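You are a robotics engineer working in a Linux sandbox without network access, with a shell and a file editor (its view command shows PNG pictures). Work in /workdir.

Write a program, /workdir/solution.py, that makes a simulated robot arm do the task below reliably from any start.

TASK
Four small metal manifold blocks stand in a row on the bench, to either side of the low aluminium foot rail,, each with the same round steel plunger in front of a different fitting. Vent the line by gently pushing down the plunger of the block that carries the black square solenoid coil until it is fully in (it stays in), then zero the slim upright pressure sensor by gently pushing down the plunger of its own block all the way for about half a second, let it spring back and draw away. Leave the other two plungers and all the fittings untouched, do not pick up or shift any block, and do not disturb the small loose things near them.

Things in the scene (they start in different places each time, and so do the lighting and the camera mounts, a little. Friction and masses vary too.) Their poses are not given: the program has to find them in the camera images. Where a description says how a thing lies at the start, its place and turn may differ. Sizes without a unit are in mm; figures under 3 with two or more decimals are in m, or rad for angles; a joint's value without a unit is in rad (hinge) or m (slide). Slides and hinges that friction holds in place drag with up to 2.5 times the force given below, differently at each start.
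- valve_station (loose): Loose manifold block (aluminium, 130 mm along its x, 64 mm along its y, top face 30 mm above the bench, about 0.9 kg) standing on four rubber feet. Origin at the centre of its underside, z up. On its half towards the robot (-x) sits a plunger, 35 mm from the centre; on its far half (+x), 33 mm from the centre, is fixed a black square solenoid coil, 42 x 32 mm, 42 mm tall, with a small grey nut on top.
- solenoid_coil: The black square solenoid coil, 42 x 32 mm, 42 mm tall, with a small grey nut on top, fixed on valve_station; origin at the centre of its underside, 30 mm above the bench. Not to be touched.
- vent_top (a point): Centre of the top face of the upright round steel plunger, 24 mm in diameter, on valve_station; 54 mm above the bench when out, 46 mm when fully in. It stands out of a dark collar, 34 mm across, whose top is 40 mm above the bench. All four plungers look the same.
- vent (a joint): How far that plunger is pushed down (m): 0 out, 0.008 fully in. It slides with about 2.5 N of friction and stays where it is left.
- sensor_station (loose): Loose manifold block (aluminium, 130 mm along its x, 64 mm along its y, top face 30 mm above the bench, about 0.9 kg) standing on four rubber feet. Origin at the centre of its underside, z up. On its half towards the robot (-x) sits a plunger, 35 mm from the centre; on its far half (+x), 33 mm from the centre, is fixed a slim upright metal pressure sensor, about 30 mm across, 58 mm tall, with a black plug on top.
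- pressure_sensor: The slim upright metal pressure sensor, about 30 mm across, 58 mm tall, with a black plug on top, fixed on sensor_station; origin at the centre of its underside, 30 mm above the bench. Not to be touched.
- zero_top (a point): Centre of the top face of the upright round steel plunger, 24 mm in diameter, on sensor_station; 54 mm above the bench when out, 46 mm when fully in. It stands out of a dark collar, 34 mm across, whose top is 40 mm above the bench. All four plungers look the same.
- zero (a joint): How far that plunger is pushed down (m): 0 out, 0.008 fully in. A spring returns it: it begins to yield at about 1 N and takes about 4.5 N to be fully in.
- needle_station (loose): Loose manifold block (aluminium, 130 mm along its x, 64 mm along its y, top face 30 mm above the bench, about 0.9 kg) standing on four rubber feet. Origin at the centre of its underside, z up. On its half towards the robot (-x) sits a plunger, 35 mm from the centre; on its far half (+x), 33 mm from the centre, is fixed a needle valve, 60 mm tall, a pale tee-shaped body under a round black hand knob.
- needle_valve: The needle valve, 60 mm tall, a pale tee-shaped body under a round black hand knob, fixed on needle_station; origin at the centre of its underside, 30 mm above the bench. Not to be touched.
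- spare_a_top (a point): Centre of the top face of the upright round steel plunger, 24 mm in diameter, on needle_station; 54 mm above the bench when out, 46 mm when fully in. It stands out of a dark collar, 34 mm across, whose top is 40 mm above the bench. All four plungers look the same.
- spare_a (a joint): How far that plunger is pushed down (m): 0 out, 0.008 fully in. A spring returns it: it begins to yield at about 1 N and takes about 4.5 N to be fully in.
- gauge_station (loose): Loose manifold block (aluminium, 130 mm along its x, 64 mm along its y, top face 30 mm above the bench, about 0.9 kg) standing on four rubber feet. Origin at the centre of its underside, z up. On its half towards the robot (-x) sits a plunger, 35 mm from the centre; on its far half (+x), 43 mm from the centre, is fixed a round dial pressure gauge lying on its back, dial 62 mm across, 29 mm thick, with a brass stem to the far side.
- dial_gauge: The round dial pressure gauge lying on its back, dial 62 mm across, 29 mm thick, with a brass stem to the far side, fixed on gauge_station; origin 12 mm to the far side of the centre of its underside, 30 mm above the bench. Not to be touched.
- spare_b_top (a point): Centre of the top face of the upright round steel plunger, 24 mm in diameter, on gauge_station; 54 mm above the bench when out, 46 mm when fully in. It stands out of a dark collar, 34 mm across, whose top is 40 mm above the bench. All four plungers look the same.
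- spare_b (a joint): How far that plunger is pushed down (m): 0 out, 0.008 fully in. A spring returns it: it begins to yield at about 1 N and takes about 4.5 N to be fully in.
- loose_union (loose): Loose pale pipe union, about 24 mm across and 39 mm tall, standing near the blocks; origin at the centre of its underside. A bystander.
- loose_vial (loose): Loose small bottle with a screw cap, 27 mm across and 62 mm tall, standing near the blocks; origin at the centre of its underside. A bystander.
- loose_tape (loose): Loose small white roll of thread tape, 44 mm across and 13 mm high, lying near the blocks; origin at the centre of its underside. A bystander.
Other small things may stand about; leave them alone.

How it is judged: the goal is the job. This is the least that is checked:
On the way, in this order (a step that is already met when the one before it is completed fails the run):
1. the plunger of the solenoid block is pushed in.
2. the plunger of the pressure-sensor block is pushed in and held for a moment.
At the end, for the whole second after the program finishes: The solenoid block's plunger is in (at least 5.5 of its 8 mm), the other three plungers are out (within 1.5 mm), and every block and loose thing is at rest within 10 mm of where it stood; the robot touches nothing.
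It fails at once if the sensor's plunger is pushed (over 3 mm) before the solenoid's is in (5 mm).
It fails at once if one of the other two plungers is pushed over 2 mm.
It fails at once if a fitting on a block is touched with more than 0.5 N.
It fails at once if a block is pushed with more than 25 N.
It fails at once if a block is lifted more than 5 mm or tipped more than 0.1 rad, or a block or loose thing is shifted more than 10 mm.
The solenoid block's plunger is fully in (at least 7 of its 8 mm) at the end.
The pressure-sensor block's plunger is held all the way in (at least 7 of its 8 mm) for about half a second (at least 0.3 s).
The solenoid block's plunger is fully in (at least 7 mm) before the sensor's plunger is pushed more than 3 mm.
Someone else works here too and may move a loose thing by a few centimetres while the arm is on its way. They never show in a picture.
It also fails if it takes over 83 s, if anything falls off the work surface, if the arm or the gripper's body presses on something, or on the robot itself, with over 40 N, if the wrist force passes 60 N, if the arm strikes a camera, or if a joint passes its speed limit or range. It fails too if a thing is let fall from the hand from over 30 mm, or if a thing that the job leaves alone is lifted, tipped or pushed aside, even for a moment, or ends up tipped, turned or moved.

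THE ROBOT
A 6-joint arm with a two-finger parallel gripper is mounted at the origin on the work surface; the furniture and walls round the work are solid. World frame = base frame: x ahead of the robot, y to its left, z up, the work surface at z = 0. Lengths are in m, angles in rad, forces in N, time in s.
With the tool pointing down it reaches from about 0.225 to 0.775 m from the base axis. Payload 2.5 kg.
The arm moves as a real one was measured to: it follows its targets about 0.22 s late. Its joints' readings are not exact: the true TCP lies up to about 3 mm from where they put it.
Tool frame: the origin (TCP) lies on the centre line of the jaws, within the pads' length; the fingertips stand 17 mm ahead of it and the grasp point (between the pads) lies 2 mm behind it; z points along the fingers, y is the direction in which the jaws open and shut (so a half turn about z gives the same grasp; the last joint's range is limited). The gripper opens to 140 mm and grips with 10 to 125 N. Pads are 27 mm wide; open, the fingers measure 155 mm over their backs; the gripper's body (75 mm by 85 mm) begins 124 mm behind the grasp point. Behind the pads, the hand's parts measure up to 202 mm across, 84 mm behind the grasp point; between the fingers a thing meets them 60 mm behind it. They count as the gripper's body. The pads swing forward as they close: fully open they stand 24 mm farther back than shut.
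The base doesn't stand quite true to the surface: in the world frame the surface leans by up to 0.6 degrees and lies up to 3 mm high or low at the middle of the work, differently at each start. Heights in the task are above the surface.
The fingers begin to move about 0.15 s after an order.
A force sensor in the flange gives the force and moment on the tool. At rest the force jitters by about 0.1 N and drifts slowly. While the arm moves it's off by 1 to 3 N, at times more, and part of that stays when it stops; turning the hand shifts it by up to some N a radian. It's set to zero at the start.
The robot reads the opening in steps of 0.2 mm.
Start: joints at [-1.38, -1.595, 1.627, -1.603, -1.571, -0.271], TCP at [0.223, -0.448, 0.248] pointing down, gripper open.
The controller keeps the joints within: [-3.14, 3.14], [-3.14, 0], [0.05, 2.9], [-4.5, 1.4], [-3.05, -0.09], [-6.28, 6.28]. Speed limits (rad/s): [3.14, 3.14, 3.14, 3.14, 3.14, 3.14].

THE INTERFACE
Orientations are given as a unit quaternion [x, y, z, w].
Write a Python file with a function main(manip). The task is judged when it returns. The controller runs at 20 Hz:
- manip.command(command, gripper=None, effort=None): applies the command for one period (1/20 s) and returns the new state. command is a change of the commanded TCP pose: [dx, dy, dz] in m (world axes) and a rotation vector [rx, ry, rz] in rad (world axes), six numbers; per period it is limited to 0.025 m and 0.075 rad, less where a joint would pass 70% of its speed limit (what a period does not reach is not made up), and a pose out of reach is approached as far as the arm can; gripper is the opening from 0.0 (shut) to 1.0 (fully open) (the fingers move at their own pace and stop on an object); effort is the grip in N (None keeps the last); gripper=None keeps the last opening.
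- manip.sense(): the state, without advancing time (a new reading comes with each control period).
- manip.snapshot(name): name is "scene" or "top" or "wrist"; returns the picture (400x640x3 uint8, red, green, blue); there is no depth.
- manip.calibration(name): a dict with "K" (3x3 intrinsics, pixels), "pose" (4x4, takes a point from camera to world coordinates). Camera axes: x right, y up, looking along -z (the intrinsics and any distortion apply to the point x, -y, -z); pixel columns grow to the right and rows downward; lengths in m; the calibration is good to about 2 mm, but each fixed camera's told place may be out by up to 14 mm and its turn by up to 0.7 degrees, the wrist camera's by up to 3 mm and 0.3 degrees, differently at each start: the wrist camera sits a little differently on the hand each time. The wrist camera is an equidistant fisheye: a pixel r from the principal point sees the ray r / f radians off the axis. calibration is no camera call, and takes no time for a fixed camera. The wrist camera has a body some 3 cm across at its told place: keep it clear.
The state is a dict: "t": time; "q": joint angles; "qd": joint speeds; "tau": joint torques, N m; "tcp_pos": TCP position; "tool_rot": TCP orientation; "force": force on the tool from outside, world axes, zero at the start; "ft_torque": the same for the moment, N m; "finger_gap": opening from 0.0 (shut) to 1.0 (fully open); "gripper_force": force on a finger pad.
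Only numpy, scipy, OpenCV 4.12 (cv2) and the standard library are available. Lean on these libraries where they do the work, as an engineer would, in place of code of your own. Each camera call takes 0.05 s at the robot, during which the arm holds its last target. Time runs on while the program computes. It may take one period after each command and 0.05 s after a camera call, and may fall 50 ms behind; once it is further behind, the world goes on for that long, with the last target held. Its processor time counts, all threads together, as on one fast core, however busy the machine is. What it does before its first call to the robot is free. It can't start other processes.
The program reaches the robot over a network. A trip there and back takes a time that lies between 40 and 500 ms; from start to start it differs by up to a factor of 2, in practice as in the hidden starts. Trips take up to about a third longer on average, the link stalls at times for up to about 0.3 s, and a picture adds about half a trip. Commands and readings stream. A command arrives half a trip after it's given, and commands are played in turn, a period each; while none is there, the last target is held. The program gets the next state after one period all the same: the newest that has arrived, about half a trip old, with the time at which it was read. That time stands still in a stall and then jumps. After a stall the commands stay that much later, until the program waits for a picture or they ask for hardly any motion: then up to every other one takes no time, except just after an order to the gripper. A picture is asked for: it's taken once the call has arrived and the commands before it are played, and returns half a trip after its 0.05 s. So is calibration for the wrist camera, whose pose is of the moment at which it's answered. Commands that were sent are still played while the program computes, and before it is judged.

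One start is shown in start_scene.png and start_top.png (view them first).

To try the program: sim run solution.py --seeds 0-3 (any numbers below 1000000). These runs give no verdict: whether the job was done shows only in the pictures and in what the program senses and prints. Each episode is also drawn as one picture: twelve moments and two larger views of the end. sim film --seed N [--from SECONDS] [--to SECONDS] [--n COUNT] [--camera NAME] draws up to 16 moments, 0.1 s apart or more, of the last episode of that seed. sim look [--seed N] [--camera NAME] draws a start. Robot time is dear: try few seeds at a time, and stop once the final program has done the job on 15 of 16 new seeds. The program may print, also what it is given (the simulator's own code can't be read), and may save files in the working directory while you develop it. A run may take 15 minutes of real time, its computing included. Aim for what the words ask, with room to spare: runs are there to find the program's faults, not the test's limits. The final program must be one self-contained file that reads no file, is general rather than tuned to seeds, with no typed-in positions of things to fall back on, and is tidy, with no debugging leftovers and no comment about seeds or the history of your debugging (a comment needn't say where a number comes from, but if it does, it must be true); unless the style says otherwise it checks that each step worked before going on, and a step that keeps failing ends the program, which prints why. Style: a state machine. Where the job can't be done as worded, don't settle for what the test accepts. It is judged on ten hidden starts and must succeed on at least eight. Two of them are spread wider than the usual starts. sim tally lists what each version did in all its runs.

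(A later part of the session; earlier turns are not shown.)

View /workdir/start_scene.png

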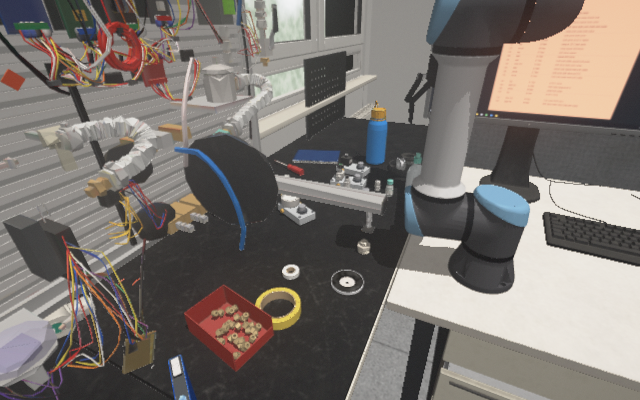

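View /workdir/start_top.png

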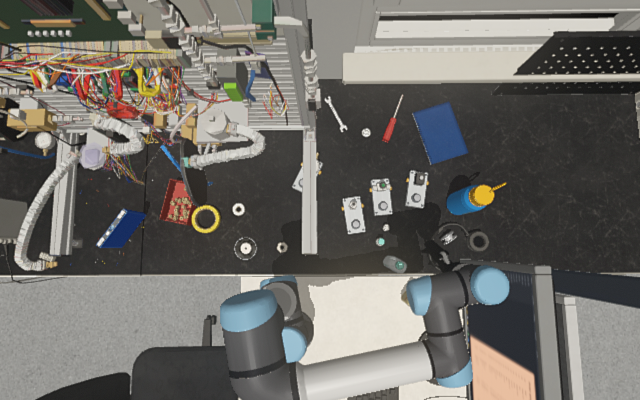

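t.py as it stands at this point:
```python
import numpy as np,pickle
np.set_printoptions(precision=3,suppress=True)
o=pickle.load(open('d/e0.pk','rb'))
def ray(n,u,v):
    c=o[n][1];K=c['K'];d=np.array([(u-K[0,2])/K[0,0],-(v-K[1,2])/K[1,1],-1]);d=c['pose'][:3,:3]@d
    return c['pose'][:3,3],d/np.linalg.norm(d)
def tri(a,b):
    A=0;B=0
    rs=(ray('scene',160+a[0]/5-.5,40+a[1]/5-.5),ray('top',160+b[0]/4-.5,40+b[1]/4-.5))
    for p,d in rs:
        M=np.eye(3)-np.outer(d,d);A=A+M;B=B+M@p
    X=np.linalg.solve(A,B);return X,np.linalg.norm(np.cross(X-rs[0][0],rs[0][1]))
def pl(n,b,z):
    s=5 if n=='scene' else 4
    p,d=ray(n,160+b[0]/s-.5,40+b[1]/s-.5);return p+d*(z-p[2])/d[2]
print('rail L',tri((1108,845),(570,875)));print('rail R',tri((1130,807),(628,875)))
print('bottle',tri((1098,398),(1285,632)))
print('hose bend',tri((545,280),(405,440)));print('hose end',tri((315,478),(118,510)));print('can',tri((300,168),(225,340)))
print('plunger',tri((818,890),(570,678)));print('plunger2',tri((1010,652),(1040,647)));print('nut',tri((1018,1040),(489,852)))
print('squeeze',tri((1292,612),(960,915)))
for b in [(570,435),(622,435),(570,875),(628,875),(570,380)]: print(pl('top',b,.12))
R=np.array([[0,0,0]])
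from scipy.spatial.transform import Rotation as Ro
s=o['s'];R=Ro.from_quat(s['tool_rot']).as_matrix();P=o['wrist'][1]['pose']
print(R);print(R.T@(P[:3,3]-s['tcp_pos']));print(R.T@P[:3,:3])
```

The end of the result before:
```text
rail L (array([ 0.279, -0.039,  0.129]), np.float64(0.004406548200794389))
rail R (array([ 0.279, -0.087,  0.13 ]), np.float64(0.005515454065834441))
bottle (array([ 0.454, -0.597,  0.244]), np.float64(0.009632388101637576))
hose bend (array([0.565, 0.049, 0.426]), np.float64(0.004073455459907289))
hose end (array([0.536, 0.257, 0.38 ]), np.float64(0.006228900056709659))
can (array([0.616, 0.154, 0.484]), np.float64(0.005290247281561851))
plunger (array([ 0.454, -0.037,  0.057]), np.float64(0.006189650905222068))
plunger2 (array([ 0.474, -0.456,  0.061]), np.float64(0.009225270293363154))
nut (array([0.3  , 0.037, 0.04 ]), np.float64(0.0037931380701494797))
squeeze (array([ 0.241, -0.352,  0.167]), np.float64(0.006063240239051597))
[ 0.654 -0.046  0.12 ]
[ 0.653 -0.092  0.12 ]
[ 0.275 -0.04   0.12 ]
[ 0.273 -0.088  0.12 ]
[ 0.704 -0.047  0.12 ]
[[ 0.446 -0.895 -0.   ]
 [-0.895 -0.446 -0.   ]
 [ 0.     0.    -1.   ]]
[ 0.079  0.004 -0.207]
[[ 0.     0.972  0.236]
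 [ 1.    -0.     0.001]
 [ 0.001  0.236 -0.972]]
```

```bash
cd /workdir; cat >> t.py <<'E'
def fk(q,D,A):
    T=np.eye(4);out=[]
    for t,d,a,al in zip(q,D,A,[np.pi/2,0,0,np.pi/2,-np.pi/2,0]):
        c,s_,ca,sa=np.cos(t),np.sin(t),np.cos(al),np.sin(al)
        T=T@np.array([[c,-s_*ca,s_*sa,a*c],[s_,c*ca,-c*sa,a*s_],[0,sa,ca,d],[0,0,0,1]]);out.append(T)
    return out
np.set_printoptions(precision=4)
print(fk(s['q'],[.1625,0,0,.1333,.0997,.0996],[0,-.425,-.3922,0,0,0])[-1])
print(fk(s['q'],[.089159,0,0,.10915,.09465,.0823],[0,-.425,-.39225,0,0,0])[-1])
E
python3 t.py | tail -8
```

```text
[[ 0.8953  0.4456  0.     -0.2221]
 [ 0.4456 -0.8953  0.      0.4477]
 [ 0.     -0.     -1.      0.475 ]
 [ 0.      0.      0.      1.    ]]
[[ 0.8953  0.4456  0.     -0.1974]
 [ 0.4456 -0.8953  0.      0.4473]
 [ 0.     -0.     -1.      0.4189]
 [ 0.      0.      0.      1.    ]]
```

```bash
cd /workdir; cat > lib0.py <<'E'
import numpy as np, cv2, pickle
from scipy.spatial.transform import Rotation as Ro
np.set_printoptions(precision=4,suppress=True,linewidth=150)
DOWN=Ro.from_matrix(np.diag([1.,-1,-1]))
class A:
    def __init__(s,m):
        s.m=m;s.s=m.sense();s.p=s.s['tcp_pos'].copy();s.R=Ro.from_quat(s.s['tool_rot']);s.log=[];s.pics=[]
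    def step(s,p,R,g=None):
        s.s=s.m.command(np.r_[p-s.p,(R*s.R.inv()).as_rotvec()],g);s.p=np.array(p);s.R=R;s.log.append((s.s,s.p))
    def go(s,p,R=None,v=.2,w=.8,g=None):
        R=s.R if R is None else R;p=np.array(p);p0,R0=s.p,s.R;rv=(R*R0.inv()).as_rotvec()
        n=int(max(np.linalg.norm(p-p0)/v,np.linalg.norm(rv)/w,.3)*1.57*20)
        for i in range(1,n+1):
            u=.5-.5*np.cos(np.pi*i/n);s.step(p0+u*(p-p0),Ro.from_rotvec(u*rv)*R0,g)
    def wait(s,n):
        for i in range(n): s.step(s.p,s.R)
    def pic(s,names=('wrist',)):
        s.wait(10)
        for n in names:
            im=s.m.snapshot(n);c=s.m.calibration(n);s.pics.append((n,im,c,s.m.sense()))
        st=s.m.sense();print('pic',len(s.pics),st['t'],st['tcp_pos']-s.p,st['force'],st['q'])
E
cat lib0.py > e1.py; cat >> e1.py <<'E'
def main(m):
    a=A(m)
    a.go([.30,-.36,.30],g=0.)
    a.go([.40,-.32,.22],DOWN);a.pic()
    a.go([.40,-.18,.20]);a.pic()
    a.go([.40,-.20,.15],Ro.from_rotvec([.8,0,0])*DOWN);a.pic(('wrist','scene','top'))
    a.go([.38,-.18,.22],DOWN)
    a.go([.36,-.06,.22]);a.pic()
    a.go([.34,.06,.20]);a.pic(('wrist','scene','top'))
    a.go([.34,.08,.15],Ro.from_rotvec([-.6,0,0])*DOWN);a.pic(('wrist','scene'))
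    a.go([.34,.06,.20],Ro.from_rotvec([0,-.5,0])*DOWN);a.pic(('wrist',))
    a.go([.33,.15,.20],Ro.from_rotvec([0,0,1.57])*DOWN);a.pic(('wrist','scene'))
    a.go([.36,-.063,.20],DOWN)
    a.go([.36,-.063,.16]);a.wait(15)
    f0=a.s['force'];
    for i in range(100):
        a.step(a.p-[0,0,.00025],a.R)
        print(round(a.s['t'],2),a.p[2].round(4),a.s['tcp_pos'][2].round(4),(a.s['force']-f0).round(2)) if i%4==0 or abs(a.s['force'][2]-f0[2])>1 else 0
        if a.s['force'][2]-f0[2]>2:break
    for i in range(14):
        a.step(a.p+[0,0,.001],a.R);print(round(a.s['t'],2),a.p[2].round(4),a.s['tcp_pos'][2].round(4),(a.s['force']-f0).round(2))
    a.go([.36,-.063,.20])
    pickle.dump((a.pics,a.log),open('d/e1.pk','wb'))
E
sim run e1.py --seeds 5; python3 -c "
import cv2,numpy as np,pickle
P,L=pickle.load(open('d/e1.pk','rb'))
ims=[p[1][...,::-1] for p in P];ims+=[ims[0]*0]*(-len(ims)%3)
cv2.imwrite('m.png',np.vstack([np.hstack(ims[i:i+3]) for i in range(0,len(ims),3)]))"
```

View /workdir/m.png

```text
seed 5: ran (46.93 s)
  peaks (forces smoothed over 0.04 s; joint_speed as a share of its limit): {'wrist_N': 0.78, 'joint_speed': 0.29}
  printed:
    pic 1 4.7917 [0. 0. 0.] [-2.446  -3.9775  0.2939] [-0.9394 -1.56    1.6651 -1.6759 -1.5708 -0.9394]
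    pic 2 7.75 [-0.  0.  0.] [-2.0276 -3.6794 -0.12  ] [-0.7333 -1.7373  1.8787 -1.7122 -1.5708 -0.7333]
    pic 5 12.8083 [ 0. -0.  0.] [-1.9177 -8.5235 -1.6809] [-1.0556 -1.2632  1.5839 -1.161  -1.2095 -1.195 ]
    pic 6 17.2 [-0. -0.  0.] [-1.8693 -3.8696 -0.0119] [-0.5411 -1.9373  1.9702 -1.6037 -1.5708 -0.5411]
    pic 9 21.6583 [0. 0. 0.] [-2.2301 -3.548   0.4621] [-0.2239 -1.9902  2.0522 -1.6328 -1.5708 -0.2239]
    pic 11 25.475 [ 0. -0.  0.] [-2.3112  0.0892 -1.3732] [ 0.345  -1.6964  2.068  -1.715  -2.131   0.4106]
    pic 12 28.8 [-0.  0. -0.] [-5.3961 -3.3399 -3.2084] [-0.4518 -2.5062  2.436  -1.9573 -1.3599 -0.4026]
    pic 14 34.675 [0. 0. 0.] [ 1.4186 -7.8914 -0.4991] [ 0.048  -1.9412  2.0237 -1.6533 -1.5708 -1.522 ]
    38.98 0.1598 0.1687 [-0.35  0.68 -0.62]
    39.13 0.159 0.1626 [ 0.33 -0.46  1.15]
    39.18 0.1588 0.1617 [0.08 0.18 0.62]
    39.37 0.1578 0.1603 [0.09 0.12 0.72]
    39.58 0.1568 0.16 [-0.01 -0.03  0.85]
    39.73 0.1558 0.1597 [-0.04  0.14  0.85]
    39.98 0.1548 0.1586 [-0.13  0.18  0.88]
    40.14 0.1538 0.1578 [ 0.17 -0.04  0.53]
    40.37 0.1528 0.1567 [-0.27  0.04  1.3 ]
    40.41 0.1525 0.1564 [-0.18 -0.2   1.17]
    40.57 0.1518 0.1557 [ 0.27 -0.15  1.18]
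    40.78 0.1508 0.1546 [ 0.19 -0.16  0.99]
    40.88 0.1502 0.1541 [-0.05 -0.16  1.1 ]
    40.92 0.15 0.1539 [-0.39 -0.01  1.29]
    40.98 0.1498 0.1536 [0.32 0.01 1.  ]
    41.02 0.1495 0.1534 [ 0.05 -0.29  1.17]
    41.08 0.1492 0.1531 [-0.02 -0.    1.18]
    41.12 0.149 0.1529 [0.29 0.09 1.42]
    41.17 0.1488 0.1526 [0.42 0.24 1.27]
    41.23 0.1485 0.1523 [ 0.45 -0.    1.2 ]
    41.28 0.1482 0.1521 [0.6  0.24 1.08]
    41.32 0.148 0.1519 [0.59 0.01 1.14]
    41.37 0.1478 0.1517 [0.22 0.02 1.21]
    41.42 0.1475 0.1514 [0.42 0.39 1.05]
    41.53 0.147 0.1508 [0.51 0.01 1.03]
    41.58 0.1468 0.1506 [ 0.45 -0.02  0.56]
    41.77 0.1458 0.1497 [0.39 0.19 0.79]
    41.97 0.1448 0.1487 [0.11 0.36 0.76]
    42.18 0.1438 0.1476 [-0.29 -0.06  0.82]
    42.37 0.1427 0.1467 [-0.15 -0.1   0.75]
    42.58 0.1417 0.1456 [-0.3  -0.09  0.44]
    42.78 0.1407 0.1446 [-0.02  0.17  0.71]
    42.97 0.1397 0.1437 [0.01 0.29 0.39]
    43.18 0.1387 0.1426 [-0.13  0.02  0.13]
    43.37 0.1377 0.1417 [-0.04 -0.07  0.35]
    43.58 0.1367 0.1406 [0.01 0.56 0.28]
    43.75 0.1357 0.1398 [-0.23 -0.24  0.22]
    43.98 0.136 0.1386 [0.1  0.   0.73]
    44.0 0.137 0.1385 [-0.08 -0.27  0.17]
    44.05 0.138 0.1382 [-0.37 -0.03  0.85]
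    44.13 0.139 0.1378 [ 0.24 -0.11  0.25]
    44.18 0.14 0.1376 [ 0.09 -0.5   0.42]
    44.23 0.141 0.1373 [ 0.12 -0.39  0.62]
    44.27 0.142 0.1371 [ 0.37 -0.52  0.82]
    44.33 0.143 0.1368 [ 0.12 -0.44  0.81]
    44.37 0.144 0.1367 [ 0.15 -0.62  0.82]
    44.42 0.145 0.1364 [ 0.12 -0.78  0.63]
    44.47 0.146 0.1362 [ 0.06 -0.16  0.52]
    44.52 0.147 0.1359 [ 0.09 -0.36  0.54]
    44.56 0.148 0.1357 [ 0.21 -0.29  0.67]
    44.61 0.149 0.1356 [ 0.27 -0.24  0.73]
seed 5 drawn, picture: /workdir/pics/film_2_5.png
1 run
```

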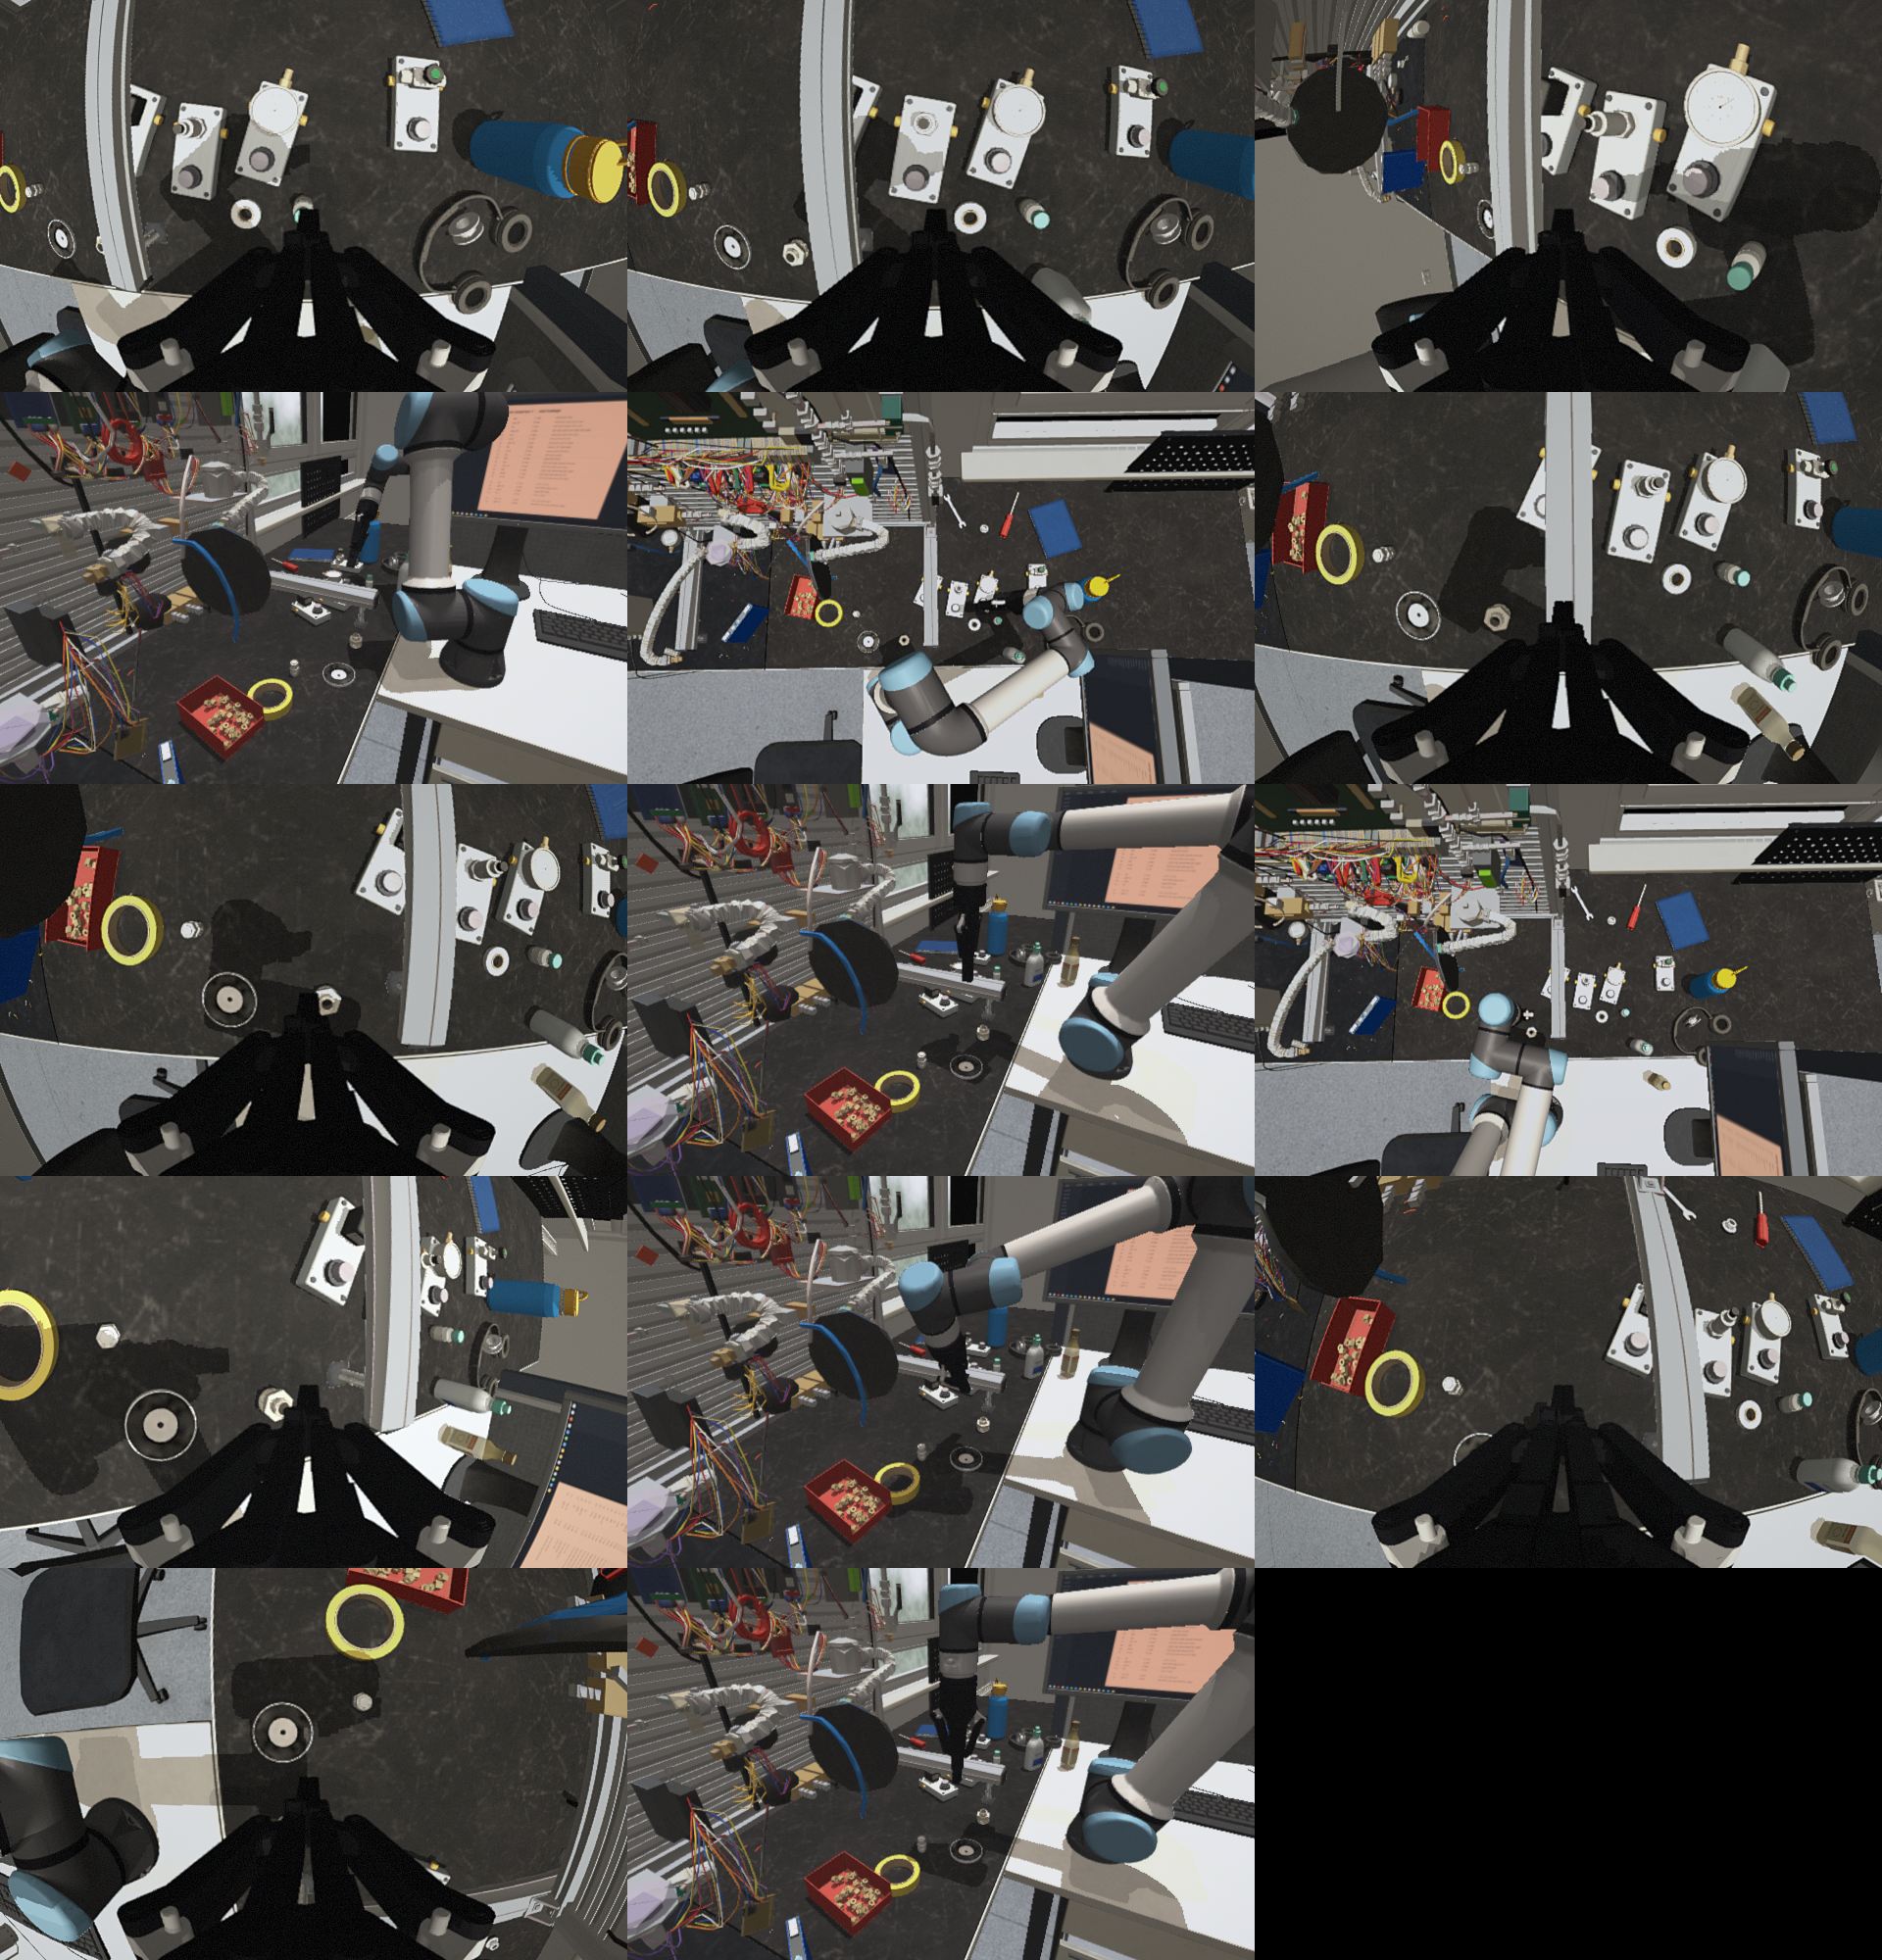

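```bash
cd /workdir; cat > v.py <<'E'
import numpy as np,cv2,pickle
from scipy.spatial.transform import Rotation as Ro
np.set_printoptions(precision=4,suppress=True,linewidth=150)
def proj(c,X,fish=True):
    P=c['pose'];K=c['K'];d=(X-P[:3,3])@P[:3,:3]*[1,-1,-1]
    r=np.hypot(d[...,0],d[...,1])+1e-12
    k=np.arctan2(r,d[...,2])/r if fish else 1/d[...,2]
    return np.stack([K[0,0]*d[...,0]*k+K[0,2],K[1,1]*d[...,1]*k+K[1,2]],-1)
def ray(c,u,v,fish=True):
    K=c['K'];x,y=(u-K[0,2])/K[0,0],(v-K[1,2])/K[1,1]
    if fish:
        t=np.hypot(x,y);d=np.array([x*np.sin(t)/t,-y*np.sin(t)/t,-np.cos(t)])
    else: d=np.array([x,-y,-1]);d/=np.linalg.norm(d)
    return c['pose'][:3,3],c['pose'][:3,:3]@d
def samp(p,X):
    uv=proj(p[2],X,p[0]=='wrist').astype('f4');return cv2.remap(p[1],uv[...,0],uv[...,1],cv2.INTER_CUBIC)[...,::-1].copy()
E
cat > t2.py <<'E'
from v import *
P,L=pickle.load(open('d/e1.pk','rb'))
y,z=np.meshgrid(np.arange(-.01,-.12,-.00025),np.arange(.15,.05,-.00025))
out=[]
for i in (0,1,2,5,6,9,10,3):
    im=np.mean([samp(P[i],np.stack([y*0+x,y,z],-1)) for x in np.arange(.37,.39,.002)],0).astype('u1')
    for k in range(0,440,40): cv2.line(im,(k,0),(k,400),(0,160,0));cv2.putText(im,str(-10-k//4),(k,10),0,.35,(0,255,255))
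    for k in range(0,400,40): cv2.line(im,(0,k),(440,k),(0,160,0));cv2.putText(im,str(150-k//4),(0,k),0,.35,(0,255,255))
    out.append(im)
cv2.imwrite('m.png',np.vstack([np.hstack(out[:4]),np.hstack(out[4:])]))
for p in P:
    if p[0]=='wrist':
        R=Ro.from_quat(p[3]['tool_rot']).as_matrix();T=p[2]['pose'];print(R.T@(T[:3,3]-p[3]['tcp_pos']),Ro.from_matrix(R.T@T[:3,:3]).as_rotvec())
cv2.imwrite('a.png',np.vstack([cv2.resize(P[i][1][...,::-1],None,fx=2.4,fy=2.4,interpolation=cv2.INTER_CUBIC) for i in (2,9)]))
E
python3 t2.py
```

View /workdir/m.png

View /workdir/a.png

```text
[ 0.0787  0.0044 -0.2073] [2.0956 2.0954 0.2512]
[ 0.0787  0.0044 -0.2073] [2.0956 2.0954 0.2512]
[ 0.0787  0.0044 -0.2073] [2.0956 2.0954 0.2512]
[ 0.0787  0.0044 -0.2073] [2.0956 2.0954 0.2512]
[ 0.0787  0.0044 -0.2073] [2.0956 2.0954 0.2512]
[ 0.0787  0.0044 -0.2073] [2.0956 2.0953 0.2512]
[ 0.0787  0.0044 -0.2073] [2.0956 2.0954 0.2512]
[ 0.0787  0.0044 -0.2073] [2.0956 2.0954 0.2512]
```

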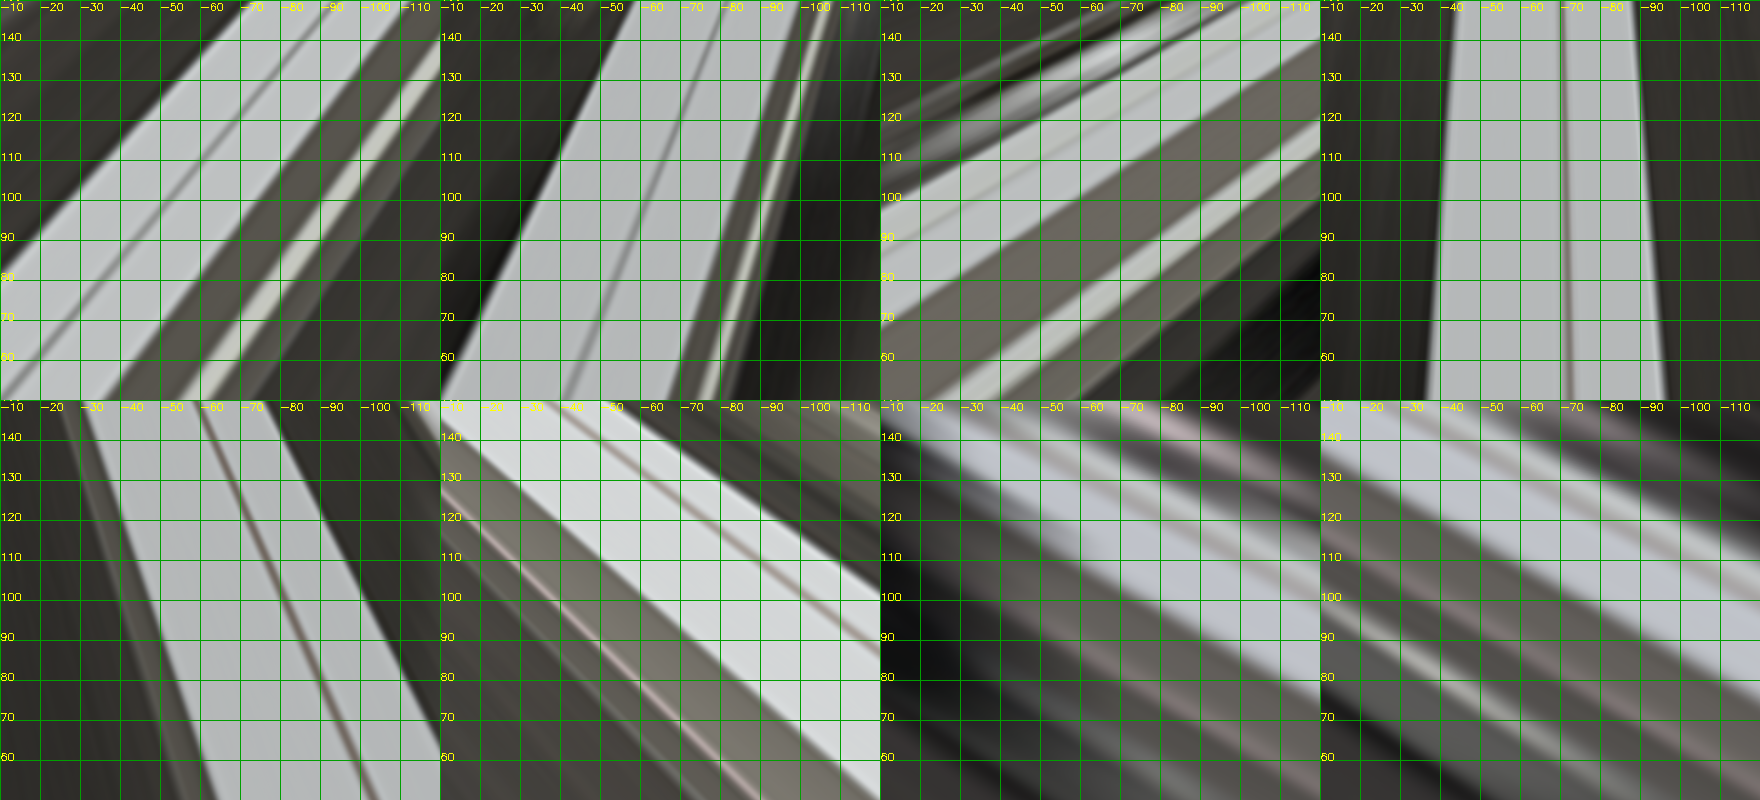

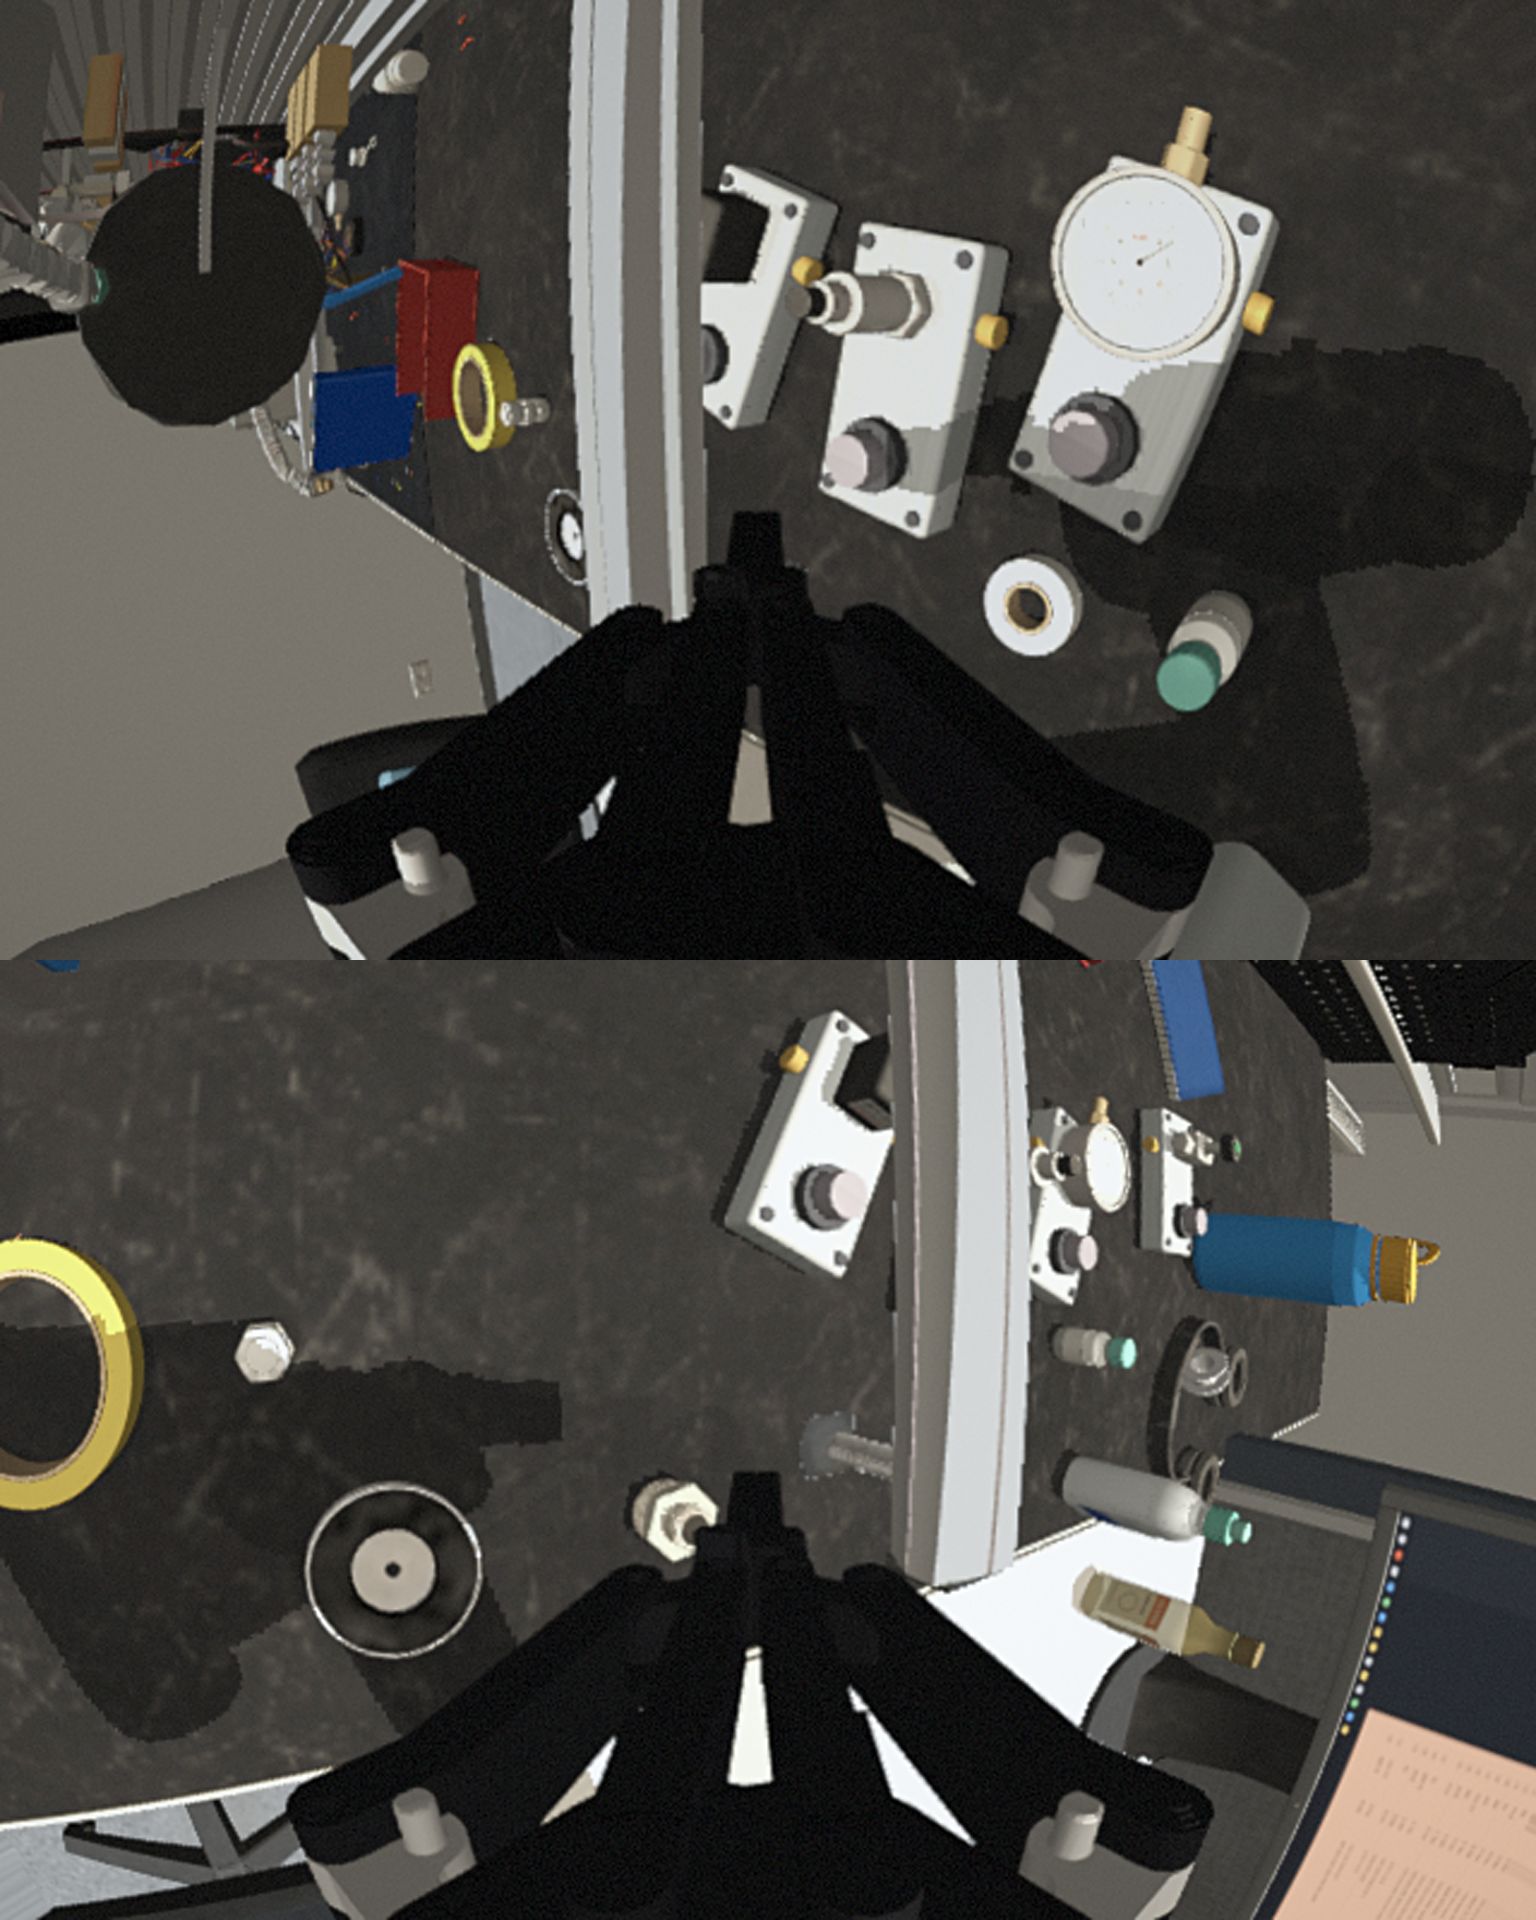

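```bash
cd /workdir; for s in 18 6 27 23 11 14 10 26 21; do sim look --seed $s --camera scene; done | awk '{print $2}' > l.txt; python3 -c "
import cv2,numpy as np
ims=[cv2.resize(cv2.imread(f.strip())[160:250,260:400],None,fx=4.4,fy=4.4,interpolation=cv2.INTER_CUBIC) for f in open('l.txt')]
cv2.imwrite('m.png',np.vstack([np.hstack(ims[i:i+3]) for i in range(0,9,3)]))"
cat lib0.py > e2.py; cat >> e2.py <<'E'
def probe(a,d,n):
    a.wait(25);f0=np.mean([l[0]['force'] for l in a.log[-5:]],0)
    for i in range(n):
        a.step(a.p+d,a.R)
        F=a.s['force']-f0
        if i%5==0 or np.linalg.norm(F)>1.5: print(round(a.s['t'],2),a.p,a.s['tcp_pos'],F.round(2))
        if np.linalg.norm(F)>2.5:break
    for i in range(14):
        a.step(a.p-2*np.array(d),a.R);print(round(a.s['t'],2),a.p,a.s['tcp_pos'],(a.s['force']-f0).round(2))
def main(m):
    a=A(m)
    a.go([.30,-.36,.30],g=0.)
    a.go([.42,-.32,.20],DOWN);a.pic()
    a.go([.42,-.19,.18]);a.pic()
    a.go([.42,-.17,.15],Ro.from_rotvec([.8,0,0])*DOWN);a.pic()
    a.go([.38,-.14,.20],DOWN)
    a.go([.36,-.065,.18]);a.go([.36,-.065,.146]);probe(a,[0,0,-.00025],100)
    a.go([.36,-.065,.20]);
    a.go([.36,.06,.18]);a.pic()
    a.go([.44,.0,.15],Ro.from_rotvec([0,0,.6])*Ro.from_rotvec([-.7,0,0])*DOWN);a.pic(('wrist','scene'))
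    a.go([.25,.30,.30],DOWN);a.pic(('scene',))
    a.go([.22,.40,.32],Ro.from_rotvec([0,0,1.3])*DOWN);a.pic(('scene','wrist'))
    a.go([.22,.40,.32],Ro.from_rotvec([0,0,-.27])*DOWN,w=1);a.pic(('scene',))
    pickle.dump((a.pics,a.log),open('d/e2.pk','wb'))
E

```

View /workdir/m.png

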